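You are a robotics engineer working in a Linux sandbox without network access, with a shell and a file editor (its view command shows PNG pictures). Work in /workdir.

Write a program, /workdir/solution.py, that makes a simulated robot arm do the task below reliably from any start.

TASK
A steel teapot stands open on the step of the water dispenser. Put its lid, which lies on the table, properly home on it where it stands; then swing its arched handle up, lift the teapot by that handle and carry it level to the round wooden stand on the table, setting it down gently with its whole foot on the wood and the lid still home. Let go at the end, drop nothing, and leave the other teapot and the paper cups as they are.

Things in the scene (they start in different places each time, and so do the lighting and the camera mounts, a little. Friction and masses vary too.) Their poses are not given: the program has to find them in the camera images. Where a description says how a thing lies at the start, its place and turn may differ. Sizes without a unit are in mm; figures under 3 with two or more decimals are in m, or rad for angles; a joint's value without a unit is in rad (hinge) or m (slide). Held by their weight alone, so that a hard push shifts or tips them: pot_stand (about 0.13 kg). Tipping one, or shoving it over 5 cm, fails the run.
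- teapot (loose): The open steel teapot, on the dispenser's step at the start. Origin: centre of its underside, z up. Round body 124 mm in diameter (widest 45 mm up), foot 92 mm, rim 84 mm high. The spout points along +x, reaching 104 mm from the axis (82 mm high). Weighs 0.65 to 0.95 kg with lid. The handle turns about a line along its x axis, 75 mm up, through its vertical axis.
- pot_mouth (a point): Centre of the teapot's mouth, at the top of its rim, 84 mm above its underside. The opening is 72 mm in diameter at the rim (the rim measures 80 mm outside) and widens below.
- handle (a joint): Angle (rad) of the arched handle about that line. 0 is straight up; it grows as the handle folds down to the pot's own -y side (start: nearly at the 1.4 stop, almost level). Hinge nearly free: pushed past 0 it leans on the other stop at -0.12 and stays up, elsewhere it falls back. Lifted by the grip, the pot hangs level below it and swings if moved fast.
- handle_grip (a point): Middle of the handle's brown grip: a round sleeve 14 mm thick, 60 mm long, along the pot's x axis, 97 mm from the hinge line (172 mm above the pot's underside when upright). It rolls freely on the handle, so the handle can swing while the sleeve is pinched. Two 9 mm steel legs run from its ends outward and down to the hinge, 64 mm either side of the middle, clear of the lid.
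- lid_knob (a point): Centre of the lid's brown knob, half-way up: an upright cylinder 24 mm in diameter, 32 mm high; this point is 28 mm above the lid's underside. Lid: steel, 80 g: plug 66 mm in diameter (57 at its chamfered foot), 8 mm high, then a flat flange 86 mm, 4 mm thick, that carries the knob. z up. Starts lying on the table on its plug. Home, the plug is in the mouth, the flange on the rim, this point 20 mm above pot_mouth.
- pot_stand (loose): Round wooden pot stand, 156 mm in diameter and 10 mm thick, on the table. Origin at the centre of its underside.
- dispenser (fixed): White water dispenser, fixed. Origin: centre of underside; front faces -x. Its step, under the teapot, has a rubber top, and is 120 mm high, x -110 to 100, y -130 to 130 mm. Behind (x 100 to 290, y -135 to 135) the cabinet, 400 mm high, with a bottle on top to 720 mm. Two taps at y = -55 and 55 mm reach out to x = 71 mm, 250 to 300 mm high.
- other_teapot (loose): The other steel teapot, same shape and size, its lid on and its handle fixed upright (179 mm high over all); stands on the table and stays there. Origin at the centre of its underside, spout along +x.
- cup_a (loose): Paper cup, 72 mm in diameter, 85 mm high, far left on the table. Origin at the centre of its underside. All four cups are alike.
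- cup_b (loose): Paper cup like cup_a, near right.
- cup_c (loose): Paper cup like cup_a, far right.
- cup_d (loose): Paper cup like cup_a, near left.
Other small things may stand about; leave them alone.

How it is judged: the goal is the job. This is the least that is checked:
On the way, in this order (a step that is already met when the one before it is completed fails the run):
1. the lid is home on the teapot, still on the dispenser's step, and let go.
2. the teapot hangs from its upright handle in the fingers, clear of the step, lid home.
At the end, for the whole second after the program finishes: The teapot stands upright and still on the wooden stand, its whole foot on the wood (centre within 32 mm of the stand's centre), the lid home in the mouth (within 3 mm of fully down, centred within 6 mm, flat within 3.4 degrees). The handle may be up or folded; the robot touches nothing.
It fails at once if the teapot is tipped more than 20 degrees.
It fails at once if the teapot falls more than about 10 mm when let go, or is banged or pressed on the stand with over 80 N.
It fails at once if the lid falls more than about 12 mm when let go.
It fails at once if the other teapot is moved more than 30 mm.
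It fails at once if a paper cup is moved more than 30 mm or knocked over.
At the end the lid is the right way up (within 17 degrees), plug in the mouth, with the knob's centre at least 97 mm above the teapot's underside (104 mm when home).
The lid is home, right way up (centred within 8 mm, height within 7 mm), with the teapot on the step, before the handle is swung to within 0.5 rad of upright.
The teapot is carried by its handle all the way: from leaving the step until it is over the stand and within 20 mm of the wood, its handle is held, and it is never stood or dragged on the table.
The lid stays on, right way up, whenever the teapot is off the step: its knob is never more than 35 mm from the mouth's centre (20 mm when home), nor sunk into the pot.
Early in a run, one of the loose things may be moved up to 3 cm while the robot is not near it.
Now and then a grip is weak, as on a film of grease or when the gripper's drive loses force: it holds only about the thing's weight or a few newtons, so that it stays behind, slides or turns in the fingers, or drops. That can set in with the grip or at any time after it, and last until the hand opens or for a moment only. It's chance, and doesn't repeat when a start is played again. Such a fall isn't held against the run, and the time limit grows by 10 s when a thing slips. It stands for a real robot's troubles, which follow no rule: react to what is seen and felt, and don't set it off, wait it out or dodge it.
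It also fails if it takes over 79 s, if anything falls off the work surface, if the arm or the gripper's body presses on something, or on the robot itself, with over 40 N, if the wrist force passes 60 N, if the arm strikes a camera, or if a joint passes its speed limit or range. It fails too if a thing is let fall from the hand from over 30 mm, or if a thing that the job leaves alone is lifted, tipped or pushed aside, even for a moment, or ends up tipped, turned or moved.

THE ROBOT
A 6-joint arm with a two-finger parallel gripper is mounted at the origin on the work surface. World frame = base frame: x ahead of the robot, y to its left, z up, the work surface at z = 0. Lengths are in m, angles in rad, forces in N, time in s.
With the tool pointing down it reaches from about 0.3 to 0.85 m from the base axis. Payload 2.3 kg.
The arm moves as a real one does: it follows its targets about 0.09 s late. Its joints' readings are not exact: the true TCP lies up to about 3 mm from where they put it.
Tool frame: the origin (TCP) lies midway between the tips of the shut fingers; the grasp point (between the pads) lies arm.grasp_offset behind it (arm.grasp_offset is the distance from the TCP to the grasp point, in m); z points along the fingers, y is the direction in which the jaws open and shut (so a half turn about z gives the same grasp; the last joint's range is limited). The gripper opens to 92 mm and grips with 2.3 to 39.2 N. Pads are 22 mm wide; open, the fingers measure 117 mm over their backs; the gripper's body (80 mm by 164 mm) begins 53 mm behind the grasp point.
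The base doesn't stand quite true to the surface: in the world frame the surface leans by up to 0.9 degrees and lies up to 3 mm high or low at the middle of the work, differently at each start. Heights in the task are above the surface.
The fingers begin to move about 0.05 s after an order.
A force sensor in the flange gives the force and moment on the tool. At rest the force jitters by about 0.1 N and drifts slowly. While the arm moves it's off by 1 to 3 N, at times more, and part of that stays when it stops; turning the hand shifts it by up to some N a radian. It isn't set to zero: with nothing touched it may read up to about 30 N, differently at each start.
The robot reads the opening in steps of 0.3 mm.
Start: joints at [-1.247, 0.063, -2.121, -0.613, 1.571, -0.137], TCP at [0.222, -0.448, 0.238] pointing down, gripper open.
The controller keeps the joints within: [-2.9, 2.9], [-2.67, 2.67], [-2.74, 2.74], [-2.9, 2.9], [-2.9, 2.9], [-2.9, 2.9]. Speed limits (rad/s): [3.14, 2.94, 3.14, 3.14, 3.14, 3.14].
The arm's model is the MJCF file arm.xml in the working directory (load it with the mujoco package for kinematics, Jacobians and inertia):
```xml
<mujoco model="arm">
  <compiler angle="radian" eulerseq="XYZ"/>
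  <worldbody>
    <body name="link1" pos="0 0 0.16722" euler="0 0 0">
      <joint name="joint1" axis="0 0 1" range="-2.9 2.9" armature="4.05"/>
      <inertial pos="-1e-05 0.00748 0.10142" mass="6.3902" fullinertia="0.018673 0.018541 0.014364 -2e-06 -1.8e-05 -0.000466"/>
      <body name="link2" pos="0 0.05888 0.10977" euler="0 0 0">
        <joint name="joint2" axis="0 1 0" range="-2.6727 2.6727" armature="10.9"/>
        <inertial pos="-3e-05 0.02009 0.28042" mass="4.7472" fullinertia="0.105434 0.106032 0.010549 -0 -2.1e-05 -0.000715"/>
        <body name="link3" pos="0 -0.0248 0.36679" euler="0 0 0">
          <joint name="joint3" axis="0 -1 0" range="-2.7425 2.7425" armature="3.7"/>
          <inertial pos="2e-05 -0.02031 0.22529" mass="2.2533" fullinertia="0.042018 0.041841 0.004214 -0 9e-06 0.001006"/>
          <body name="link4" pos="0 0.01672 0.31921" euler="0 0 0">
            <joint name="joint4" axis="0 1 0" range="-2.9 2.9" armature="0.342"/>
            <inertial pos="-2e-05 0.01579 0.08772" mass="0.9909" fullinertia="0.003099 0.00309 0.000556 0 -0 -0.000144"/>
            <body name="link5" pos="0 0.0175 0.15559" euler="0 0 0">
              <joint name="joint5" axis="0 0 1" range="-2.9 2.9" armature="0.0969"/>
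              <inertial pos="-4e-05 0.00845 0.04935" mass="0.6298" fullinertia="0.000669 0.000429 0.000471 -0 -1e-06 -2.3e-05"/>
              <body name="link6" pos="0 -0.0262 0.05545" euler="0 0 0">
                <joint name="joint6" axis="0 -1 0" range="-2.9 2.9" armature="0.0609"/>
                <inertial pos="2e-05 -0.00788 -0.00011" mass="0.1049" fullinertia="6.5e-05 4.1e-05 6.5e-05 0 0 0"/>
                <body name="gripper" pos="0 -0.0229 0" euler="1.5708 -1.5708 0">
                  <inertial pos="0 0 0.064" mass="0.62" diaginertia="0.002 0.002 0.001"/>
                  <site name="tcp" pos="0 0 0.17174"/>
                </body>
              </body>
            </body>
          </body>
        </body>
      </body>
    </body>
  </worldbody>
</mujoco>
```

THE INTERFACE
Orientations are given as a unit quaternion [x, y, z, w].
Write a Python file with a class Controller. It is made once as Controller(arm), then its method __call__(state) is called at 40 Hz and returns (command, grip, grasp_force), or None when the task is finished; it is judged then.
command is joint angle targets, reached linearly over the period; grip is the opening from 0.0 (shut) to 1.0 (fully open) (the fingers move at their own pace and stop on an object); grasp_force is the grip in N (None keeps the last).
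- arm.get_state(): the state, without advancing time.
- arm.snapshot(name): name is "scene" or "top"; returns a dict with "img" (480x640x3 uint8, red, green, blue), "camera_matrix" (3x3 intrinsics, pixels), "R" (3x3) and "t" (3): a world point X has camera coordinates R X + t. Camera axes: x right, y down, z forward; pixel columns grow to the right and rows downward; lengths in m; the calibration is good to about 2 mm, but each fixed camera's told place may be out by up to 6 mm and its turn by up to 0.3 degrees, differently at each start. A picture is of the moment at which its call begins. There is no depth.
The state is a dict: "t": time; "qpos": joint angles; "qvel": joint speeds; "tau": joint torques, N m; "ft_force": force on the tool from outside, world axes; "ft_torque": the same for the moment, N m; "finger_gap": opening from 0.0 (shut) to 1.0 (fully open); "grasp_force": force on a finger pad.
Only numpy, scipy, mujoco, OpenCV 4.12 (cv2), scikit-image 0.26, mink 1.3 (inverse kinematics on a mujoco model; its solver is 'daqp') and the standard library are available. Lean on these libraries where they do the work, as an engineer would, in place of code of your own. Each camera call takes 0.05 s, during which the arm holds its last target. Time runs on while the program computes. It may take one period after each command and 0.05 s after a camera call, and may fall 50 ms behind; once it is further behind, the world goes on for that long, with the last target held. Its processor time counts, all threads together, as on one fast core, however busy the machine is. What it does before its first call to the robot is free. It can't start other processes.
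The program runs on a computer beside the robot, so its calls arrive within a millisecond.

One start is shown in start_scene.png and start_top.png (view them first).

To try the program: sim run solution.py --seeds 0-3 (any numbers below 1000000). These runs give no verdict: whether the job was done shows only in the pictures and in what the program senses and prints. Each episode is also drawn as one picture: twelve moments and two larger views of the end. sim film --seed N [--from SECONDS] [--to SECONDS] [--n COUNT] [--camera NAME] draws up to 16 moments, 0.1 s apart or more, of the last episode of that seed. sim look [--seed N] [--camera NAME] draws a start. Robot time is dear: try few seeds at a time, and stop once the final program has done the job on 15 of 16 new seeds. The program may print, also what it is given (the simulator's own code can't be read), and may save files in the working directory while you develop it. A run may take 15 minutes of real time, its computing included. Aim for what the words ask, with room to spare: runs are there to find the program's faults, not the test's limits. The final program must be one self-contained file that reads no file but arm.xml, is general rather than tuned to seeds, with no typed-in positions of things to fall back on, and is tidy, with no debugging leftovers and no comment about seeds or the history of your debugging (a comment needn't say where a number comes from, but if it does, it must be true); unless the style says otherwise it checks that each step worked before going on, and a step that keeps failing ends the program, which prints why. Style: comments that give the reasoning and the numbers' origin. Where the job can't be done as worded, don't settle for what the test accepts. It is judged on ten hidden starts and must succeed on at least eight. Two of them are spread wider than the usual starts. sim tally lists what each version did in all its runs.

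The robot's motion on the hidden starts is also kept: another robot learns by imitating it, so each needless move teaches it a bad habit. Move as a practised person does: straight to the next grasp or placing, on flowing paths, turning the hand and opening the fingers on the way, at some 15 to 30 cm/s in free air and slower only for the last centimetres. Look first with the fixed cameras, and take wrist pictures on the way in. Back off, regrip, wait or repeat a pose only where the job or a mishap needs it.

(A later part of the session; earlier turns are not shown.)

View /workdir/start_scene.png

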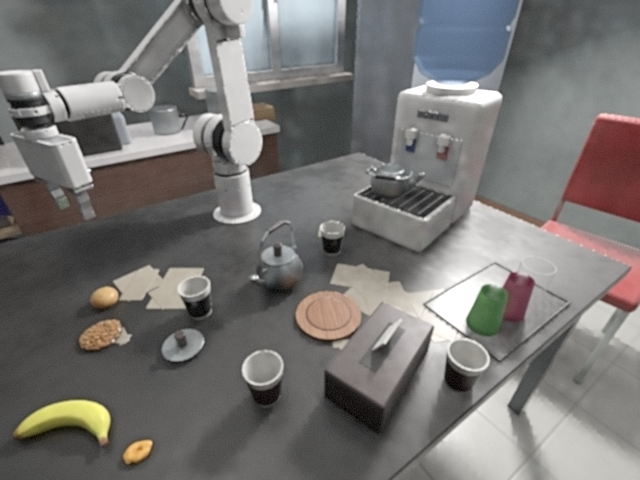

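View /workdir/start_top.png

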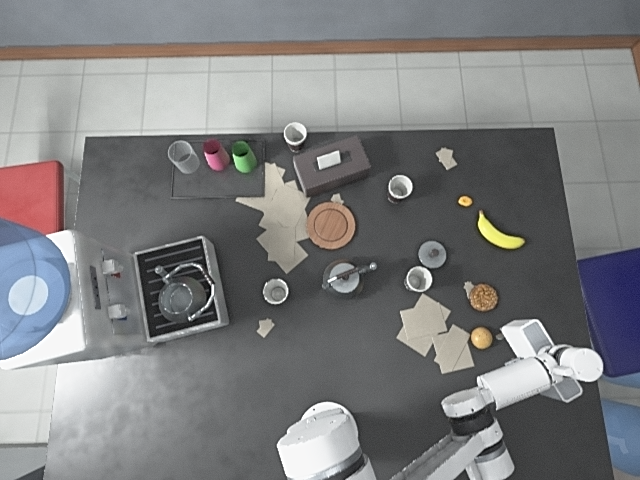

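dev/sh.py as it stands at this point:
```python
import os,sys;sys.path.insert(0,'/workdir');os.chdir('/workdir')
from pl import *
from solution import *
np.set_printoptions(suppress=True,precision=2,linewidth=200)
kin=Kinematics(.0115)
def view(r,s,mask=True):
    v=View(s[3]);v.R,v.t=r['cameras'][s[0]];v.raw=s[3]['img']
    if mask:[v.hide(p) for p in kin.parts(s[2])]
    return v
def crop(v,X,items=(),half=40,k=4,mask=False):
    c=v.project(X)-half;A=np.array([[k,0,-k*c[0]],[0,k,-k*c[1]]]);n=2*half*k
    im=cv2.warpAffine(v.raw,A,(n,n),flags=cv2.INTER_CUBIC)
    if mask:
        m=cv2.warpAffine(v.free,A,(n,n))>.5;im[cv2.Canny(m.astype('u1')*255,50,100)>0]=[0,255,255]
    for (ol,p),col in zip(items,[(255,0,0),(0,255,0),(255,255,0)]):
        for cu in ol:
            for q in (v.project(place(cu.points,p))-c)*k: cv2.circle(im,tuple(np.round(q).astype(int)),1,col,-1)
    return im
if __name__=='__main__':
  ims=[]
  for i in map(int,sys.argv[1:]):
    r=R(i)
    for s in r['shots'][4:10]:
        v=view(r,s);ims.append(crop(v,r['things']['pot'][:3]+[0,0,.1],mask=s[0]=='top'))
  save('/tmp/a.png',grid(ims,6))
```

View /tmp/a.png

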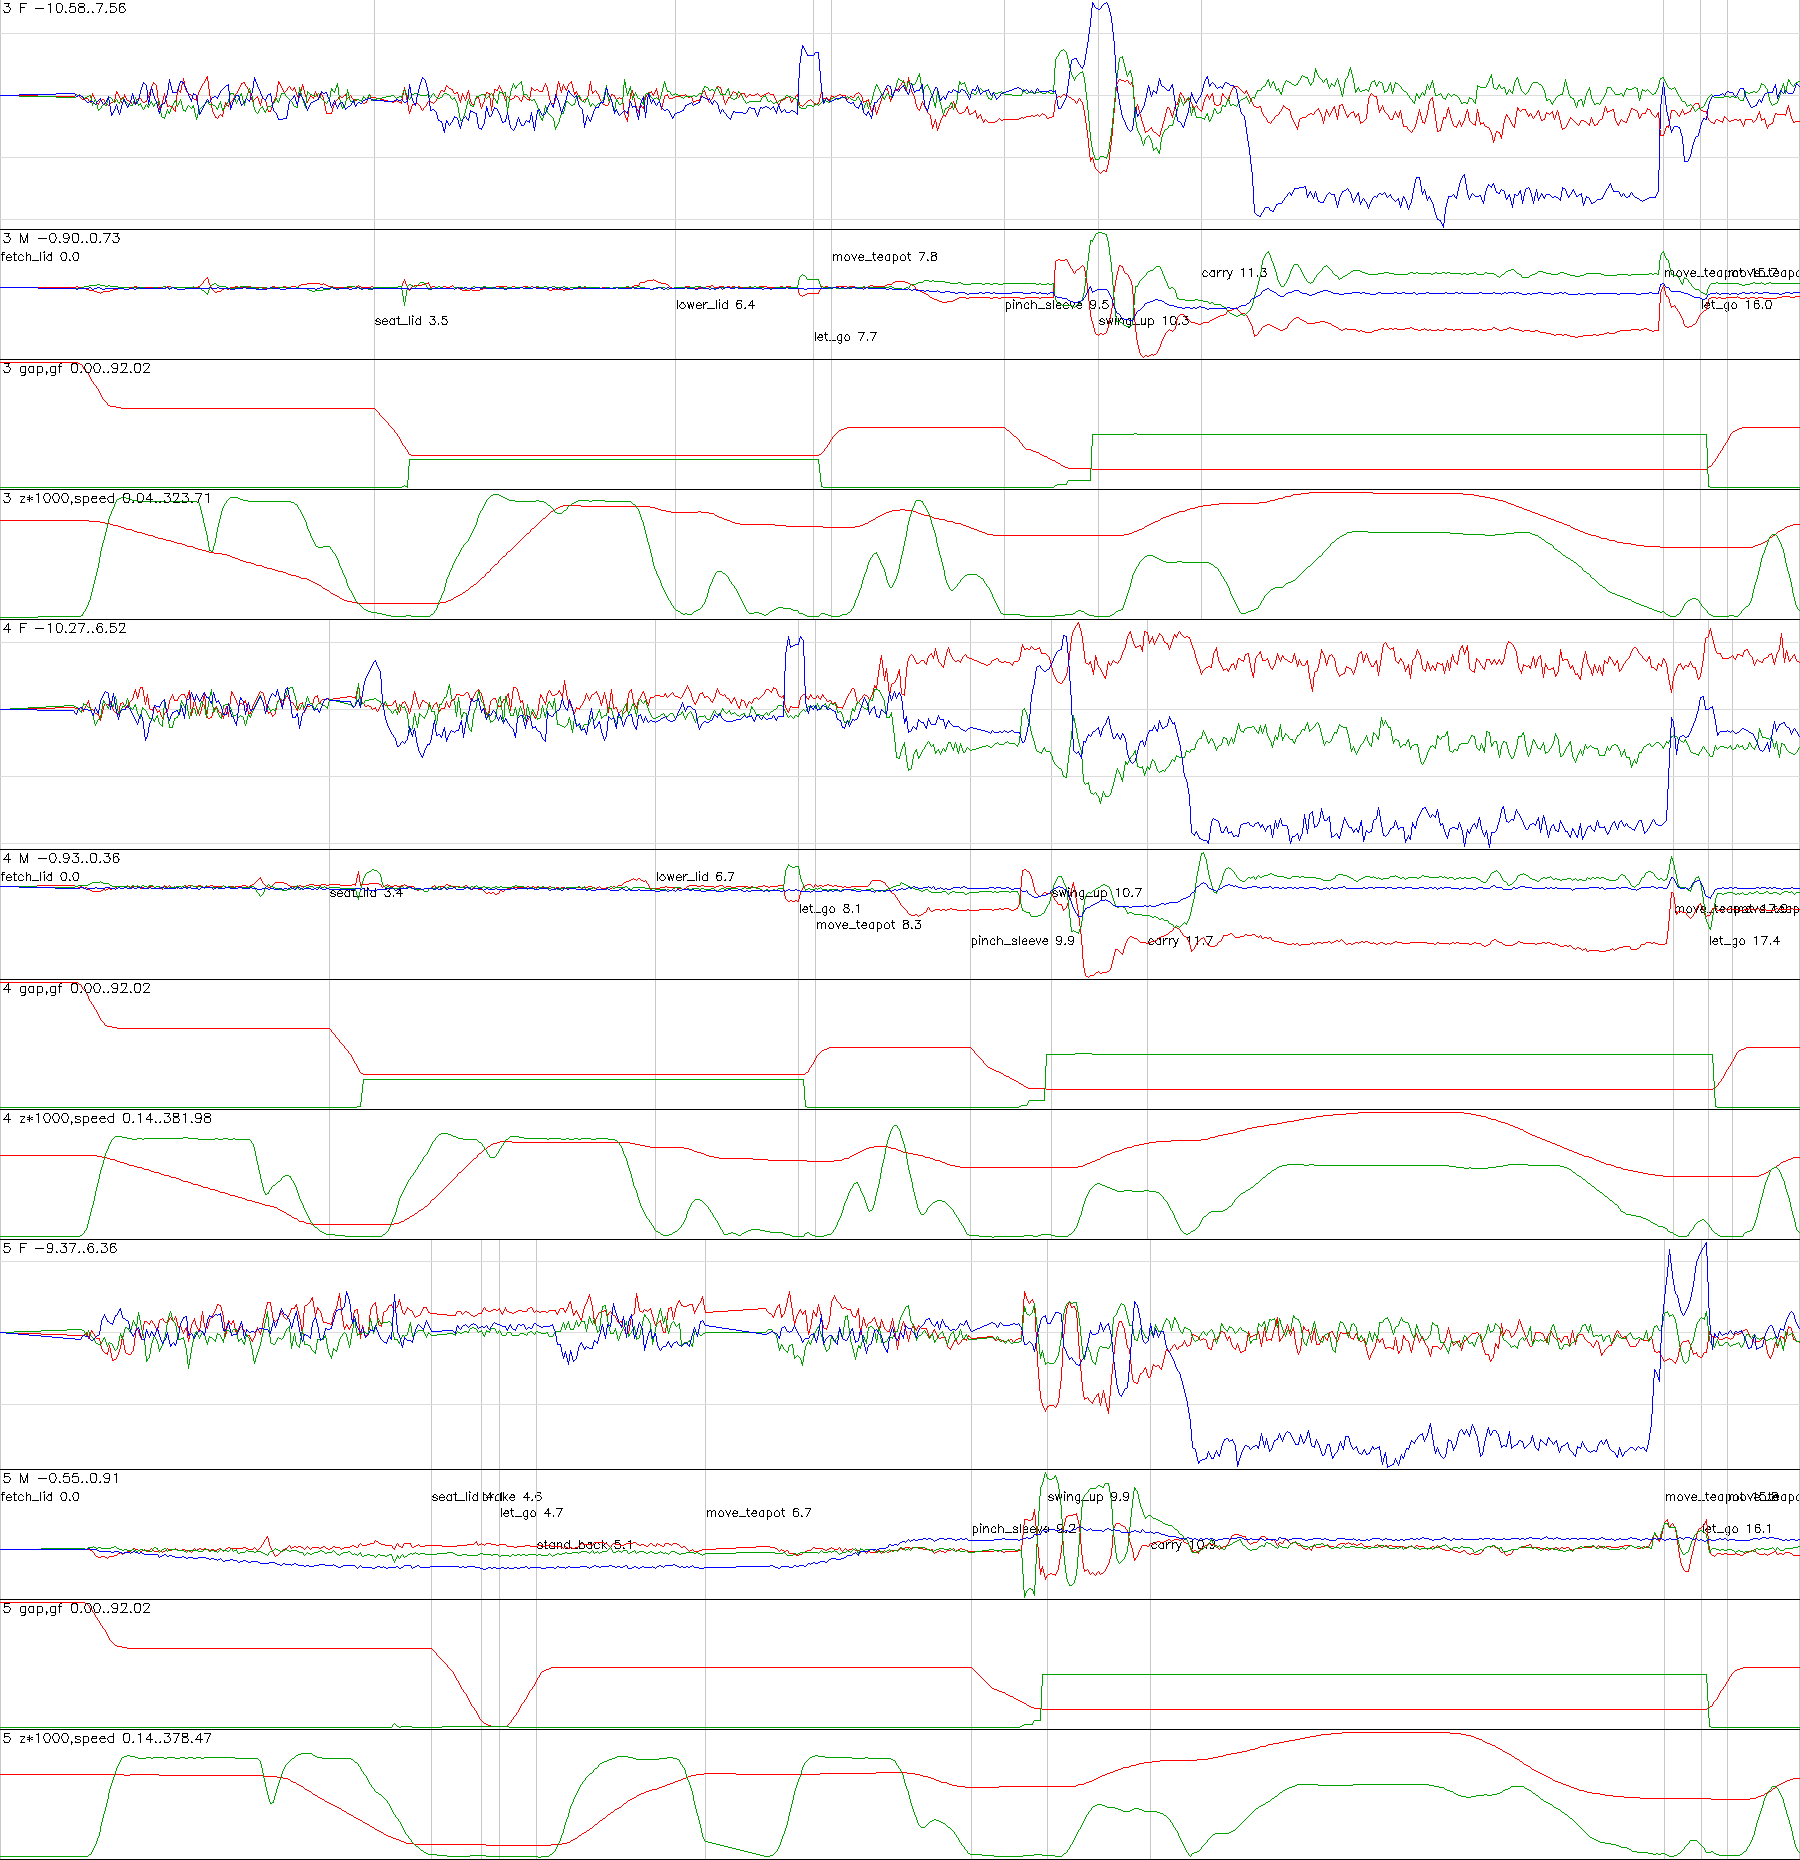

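```bash
cd /workdir/dev; cat > e5.py <<'E'
from sh import *
ims=[]
r=R(5);lid=r['log'][0][7]['lid']
for s in r['shots'][:6]:
    v=view(r,s);print(s[0],s[1],s[2]['t'],v.score(LID,lid),v.fit(LID,lid,.036),lid);ims.append(crop(v,lid[:3],[(LID,lid)],mask=True))
r=R(6);pot=r['things']['pot']
for s in r['shots'][-3:]:
    v=view(r,s);print(s[0],s[1],s[2]['t'],v.score(pot_outline(LEANING,True),pot),pot,r['things']['stand']);ims.append(crop(v,pot[:3]+[0,0,.08],[(pot_outline(LEANING,True),pot)],mask=True))
for i in (3,4,5):
    r=R(i);pot=r['things']['pot'];s=r['shots'][-1]
    v=view(r,s);print(s[0],s[1],s[2]['t'],v.score(pot_outline(LEANING,True),pot),pot-r['things']['stand']);ims.append(crop(v,pot[:3]+[0,0,.08],[(pot_outline(LEANING,True),pot)],mask=True))
save('/tmp/a.png',grid(ims,6))
E
python e5.py
```

View /tmp/a.png

```bash
cd /workdir; sim film --seed 5 --from 0 --to 4.5 --n 16 --camera top
```

```text
top survey 0.0 [0.69] (array([0.49, 0.18, 0.  , 0.  ]), np.float32(0.69021106)) [0.49 0.18 0.   0.  ]
scene survey 0.1083 [0.34] (array([0.49, 0.18, 0.  , 0.  ]), np.float32(0.39308846)) [0.49 0.18 0.   0.  ]
top fetch_lid 2.4667 [0.7] (array([0.49, 0.18, 0.  , 0.  ]), np.float32(0.69600564)) [0.49 0.18 0.   0.  ]
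top seat_lid 4.0917 [0.1] (array([0.51, 0.17, 0.  , 0.  ]), np.float32(0.26993492)) [0.49 0.18 0.   0.  ]
top find_again 6.6917 [0.06] (array([0.49, 0.16, 0.  , 0.  ]), np.float32(0.6662786)) [0.49 0.18 0.   0.  ]
scene find_again 6.7417 [0.22] (array([0.5 , 0.15, 0.  , 0.  ]), np.float32(0.35443133)) [0.49 0.18 0.   0.  ]
scene check_on_stand 16.6167 [0.06] [0.57 0.06 0.01 0.91] [0.57 0.05 0.   0.  ]
top find_again 18.2667 [0.52] [0.57 0.06 0.01 0.91] [0.57 0.05 0.   0.  ]
scene find_again 18.3167 [0.05] [0.57 0.06 0.01 0.91] [0.57 0.05 0.   0.  ]
scene check_on_stand 16.9417 [0.23] [0.   0.   0.01 6.01]
scene check_on_stand 18.2917 [0.25] [-0.    0.    0.01  5.97]
scene check_on_stand 17.0667 [0.27] [0.   0.   0.01 5.36]
```

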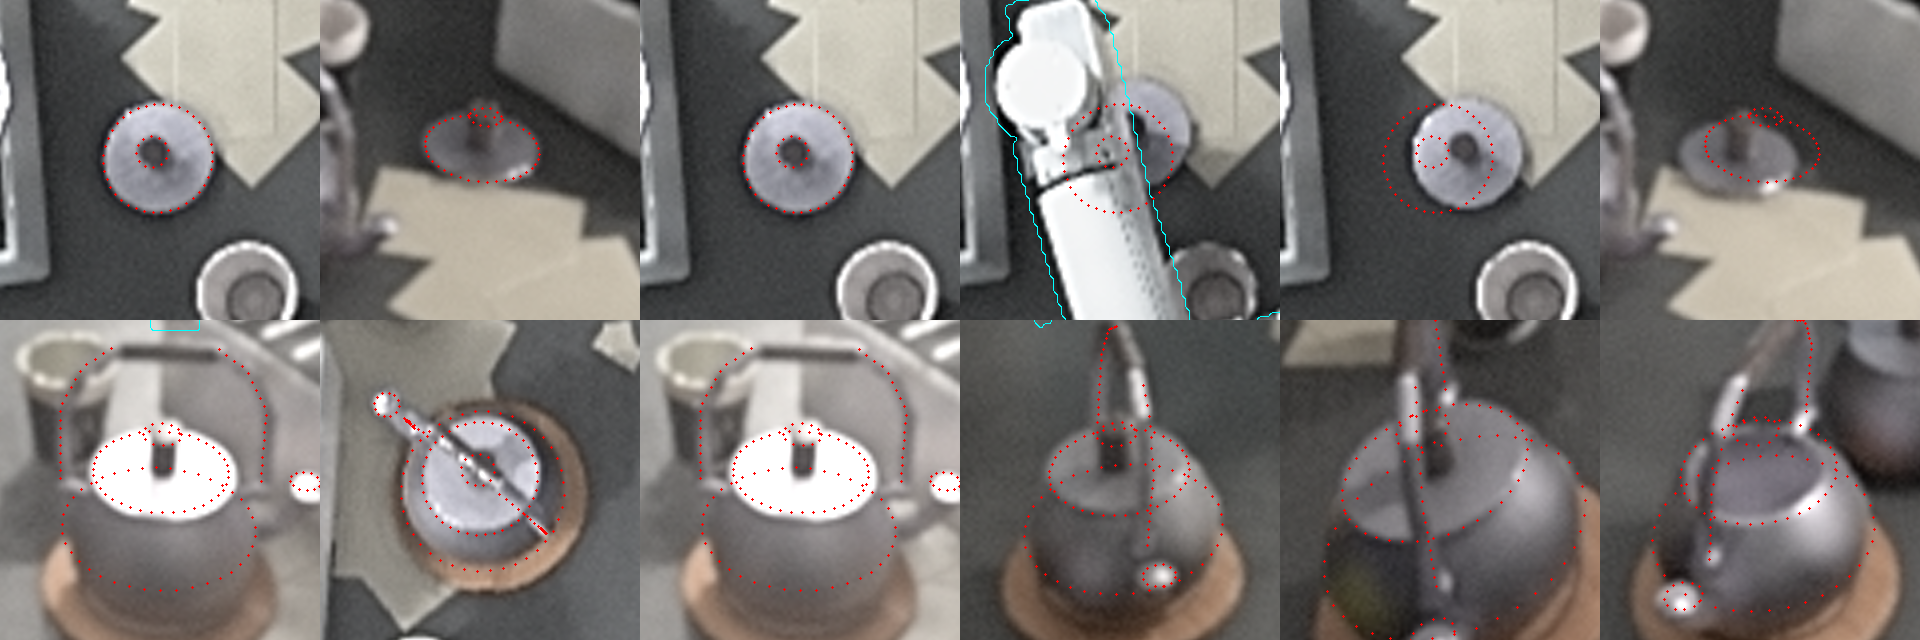

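```text
picture: /workdir/pics/part_0_5.png
```

View /workdir/pics/part_0_5.png

```bash
cd /workdir/dev; cat > e6.py <<'E'
from sh import *
for i in map(int,sys.argv[1:]):
    r=R(i);prev=None
    for l in r['log']:
        if prev:
            for k,p in l[7].items():
                if np.linalg.norm(p-prev[k])>1e-4: print(i,'t=%.1f'%l[0]['t'],l[1],k,(p-prev[k])*1e3)
        prev=l[7]
r=R(5)
for l in r['log']:
    if 2.4<l[0]['t']<4.1: print(round(l[0]['t'],2),(l[3]-l[7]['lid'][:3])*1e3,l[2][3].round(2),l[0]['ft_force'],round(l[0]['grasp_force'],1))
E
python e6.py 3 4 5 6 | awk 'NR<10||NR%2'
```

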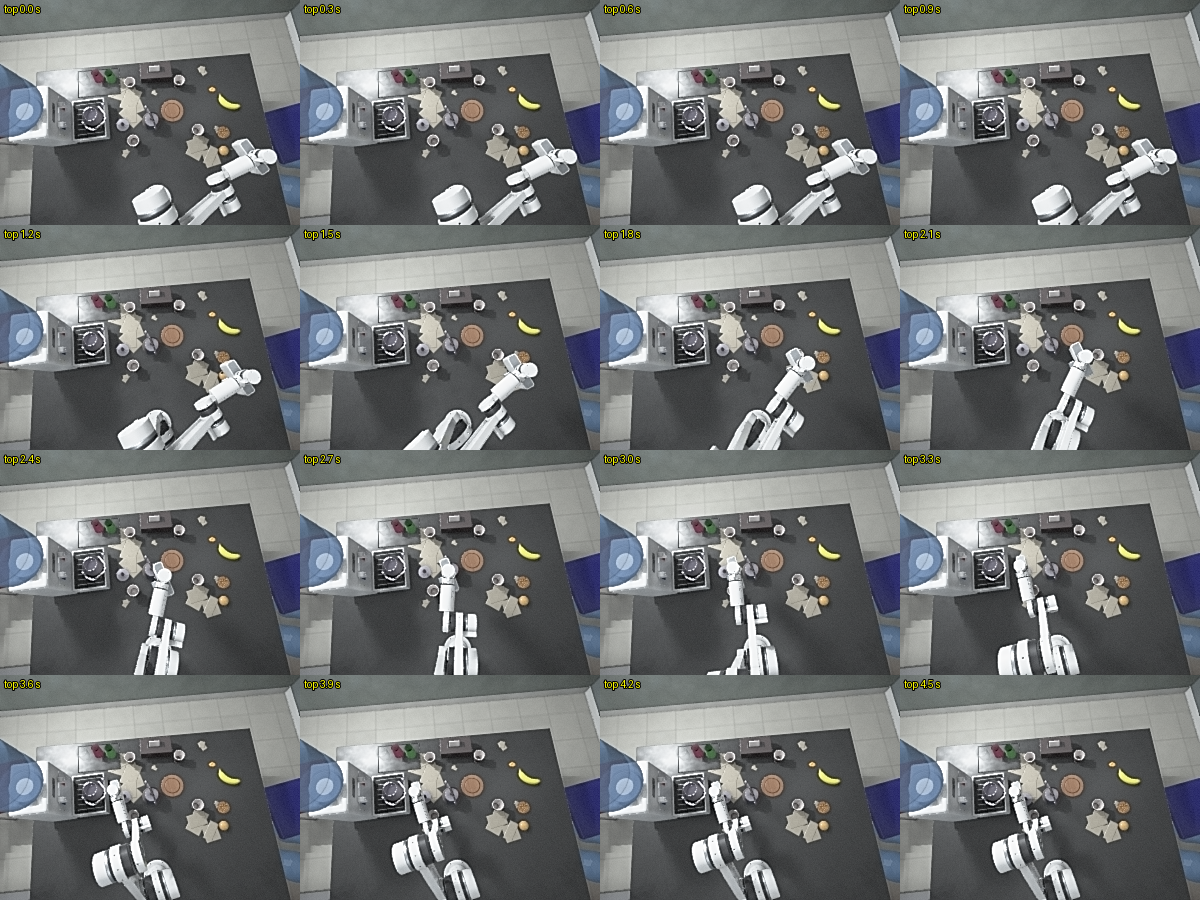

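```text
3 t=15.7 move_teapot pot [ -17.56 -531.66 -112.21    0.  ]
3 t=16.9  pot [ 2.25  2.25  0.   11.25]
4 t=17.0 move_teapot pot [  79.83 -736.45 -111.33    0.  ]
4 t=18.3  pot [-3.19  1.5   0.    0.  ]
5 t=6.7 move_teapot pot [ 0.19  0.19  0.   -0.  ]
5 t=6.7 move_teapot lid [  0.82 -22.8   -0.22   0.  ]
5 t=15.8 move_teapot pot [  16.12 -505.91 -114.8     0.  ]
5 t=17.1  pot [ 2.25  0.56  0.   22.5 ]
6 t=15.3 move_teapot pot [  29.27 -211.48 -110.96    0.  ]
6 t=18.3  pot [-14.06   2.25   0.05 -30.  ]
2.42 [-104.7  -241.28  245.23] -1.3 [  3.68 -22.41  -3.92] 0.0
2.47 [ -98.7  -227.65  245.19] -1.31 [  3.83 -21.08  -3.62] 0.0
2.57 [ -88.93 -205.49  243.24] -1.31 [  6.08 -20.96  -3.99] 0.0
2.62 [ -85.7  -198.14  241.67] -1.32 [  4.79 -21.03  -3.61] 0.0
2.67 [ -80.98 -188.42  239.65] -1.33 [  5.5  -20.72  -2.22] 0.0
2.72 [ -75.58 -177.03  235.57] -1.33 [  4.9  -20.04  -2.76] 0.0
2.77 [ -70.28 -165.29  228.96] -1.34 [  5.66 -21.36  -3.63] 0.0
2.82 [ -65.06 -153.76  220.72] -1.34 [  5.98 -21.07  -2.45] 0.0
2.87 [ -60.38 -142.43  211.23] -1.35 [  3.94 -20.07  -4.56] 0.0
2.92 [ -56.39 -131.18  201.  ] -1.35 [  5.97 -21.1   -4.15] 0.0
2.97 [ -52.71 -120.07  190.7 ] -1.36 [  6.43 -21.5   -3.32] 0.0
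3.02 [ -48.63 -108.96  181.04] -1.36 [  5.72 -20.77  -3.38] 0.0
3.07 [-44.01 -97.88 172.05] -1.37 [  4.72 -20.79  -4.29] 0.0
3.12 [-39.11 -86.78 163.36] -1.37 [  4.66 -21.58  -3.74] 0.0
3.17 [-34.17 -75.65 154.71] -1.38 [  5.29 -21.4   -3.09] 0.0
3.22 [-29.31 -64.55 145.94] -1.38 [  6.7  -20.82  -2.33] 0.0
3.27 [-24.53 -53.42 137.13] -1.39 [  4.24 -20.27  -2.08] 0.0
3.32 [-19.79 -42.35 128.26] -1.39 [  4.22 -21.34  -1.7 ] 0.0
3.37 [-15.09 -31.49 119.42] -1.39 [  5.57 -19.38  -2.78] 0.0
3.42 [-10.53 -21.42 110.62] -1.4 [  3.6  -20.31  -3.92] 0.0
3.47 [ -6.49 -12.82 101.79] -1.4 [  3.75 -20.23  -4.31] 0.0
3.52 [-3.35 -6.22 92.73] -1.4 [  5.6  -19.31  -3.71] 0.0
3.57 [-1.39 -1.97 83.42] -1.4 [  6.13 -19.92  -3.45] 0.0
3.62 [-0.68  0.17 74.03] -1.4 [  4.45 -19.73  -4.39] 0.0
3.67 [-0.94  0.74 64.98] -1.4 [  5.54 -19.54  -4.7 ] 0.0
3.72 [-1.47  0.62 56.99] -1.4 [  5.94 -19.63  -4.38] 0.0
3.77 [-1.81  0.54 50.54] -1.4 [  5.82 -20.73  -3.83] 0.1
3.82 [-2.28  0.42 45.22] -1.4 [  5.39 -20.46  -5.  ] 0.0
3.87 [-2.36  0.4  41.29] -1.4 [  5.74 -20.39  -4.46] 0.1
3.92 [-2.03  0.46 38.63] -1.4 [  5.48 -20.55  -4.64] 0.0
3.97 [-1.44  0.62 36.99] -1.4 [  5.22 -20.15  -3.36] 0.0
4.02 [-0.89  0.73 36.07] -1.4 [  5.75 -20.15  -3.72] 0.0
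4.07 [-0.47  0.73 35.72] -1.4 [  5.42 -20.25  -3.38] 0.0
```

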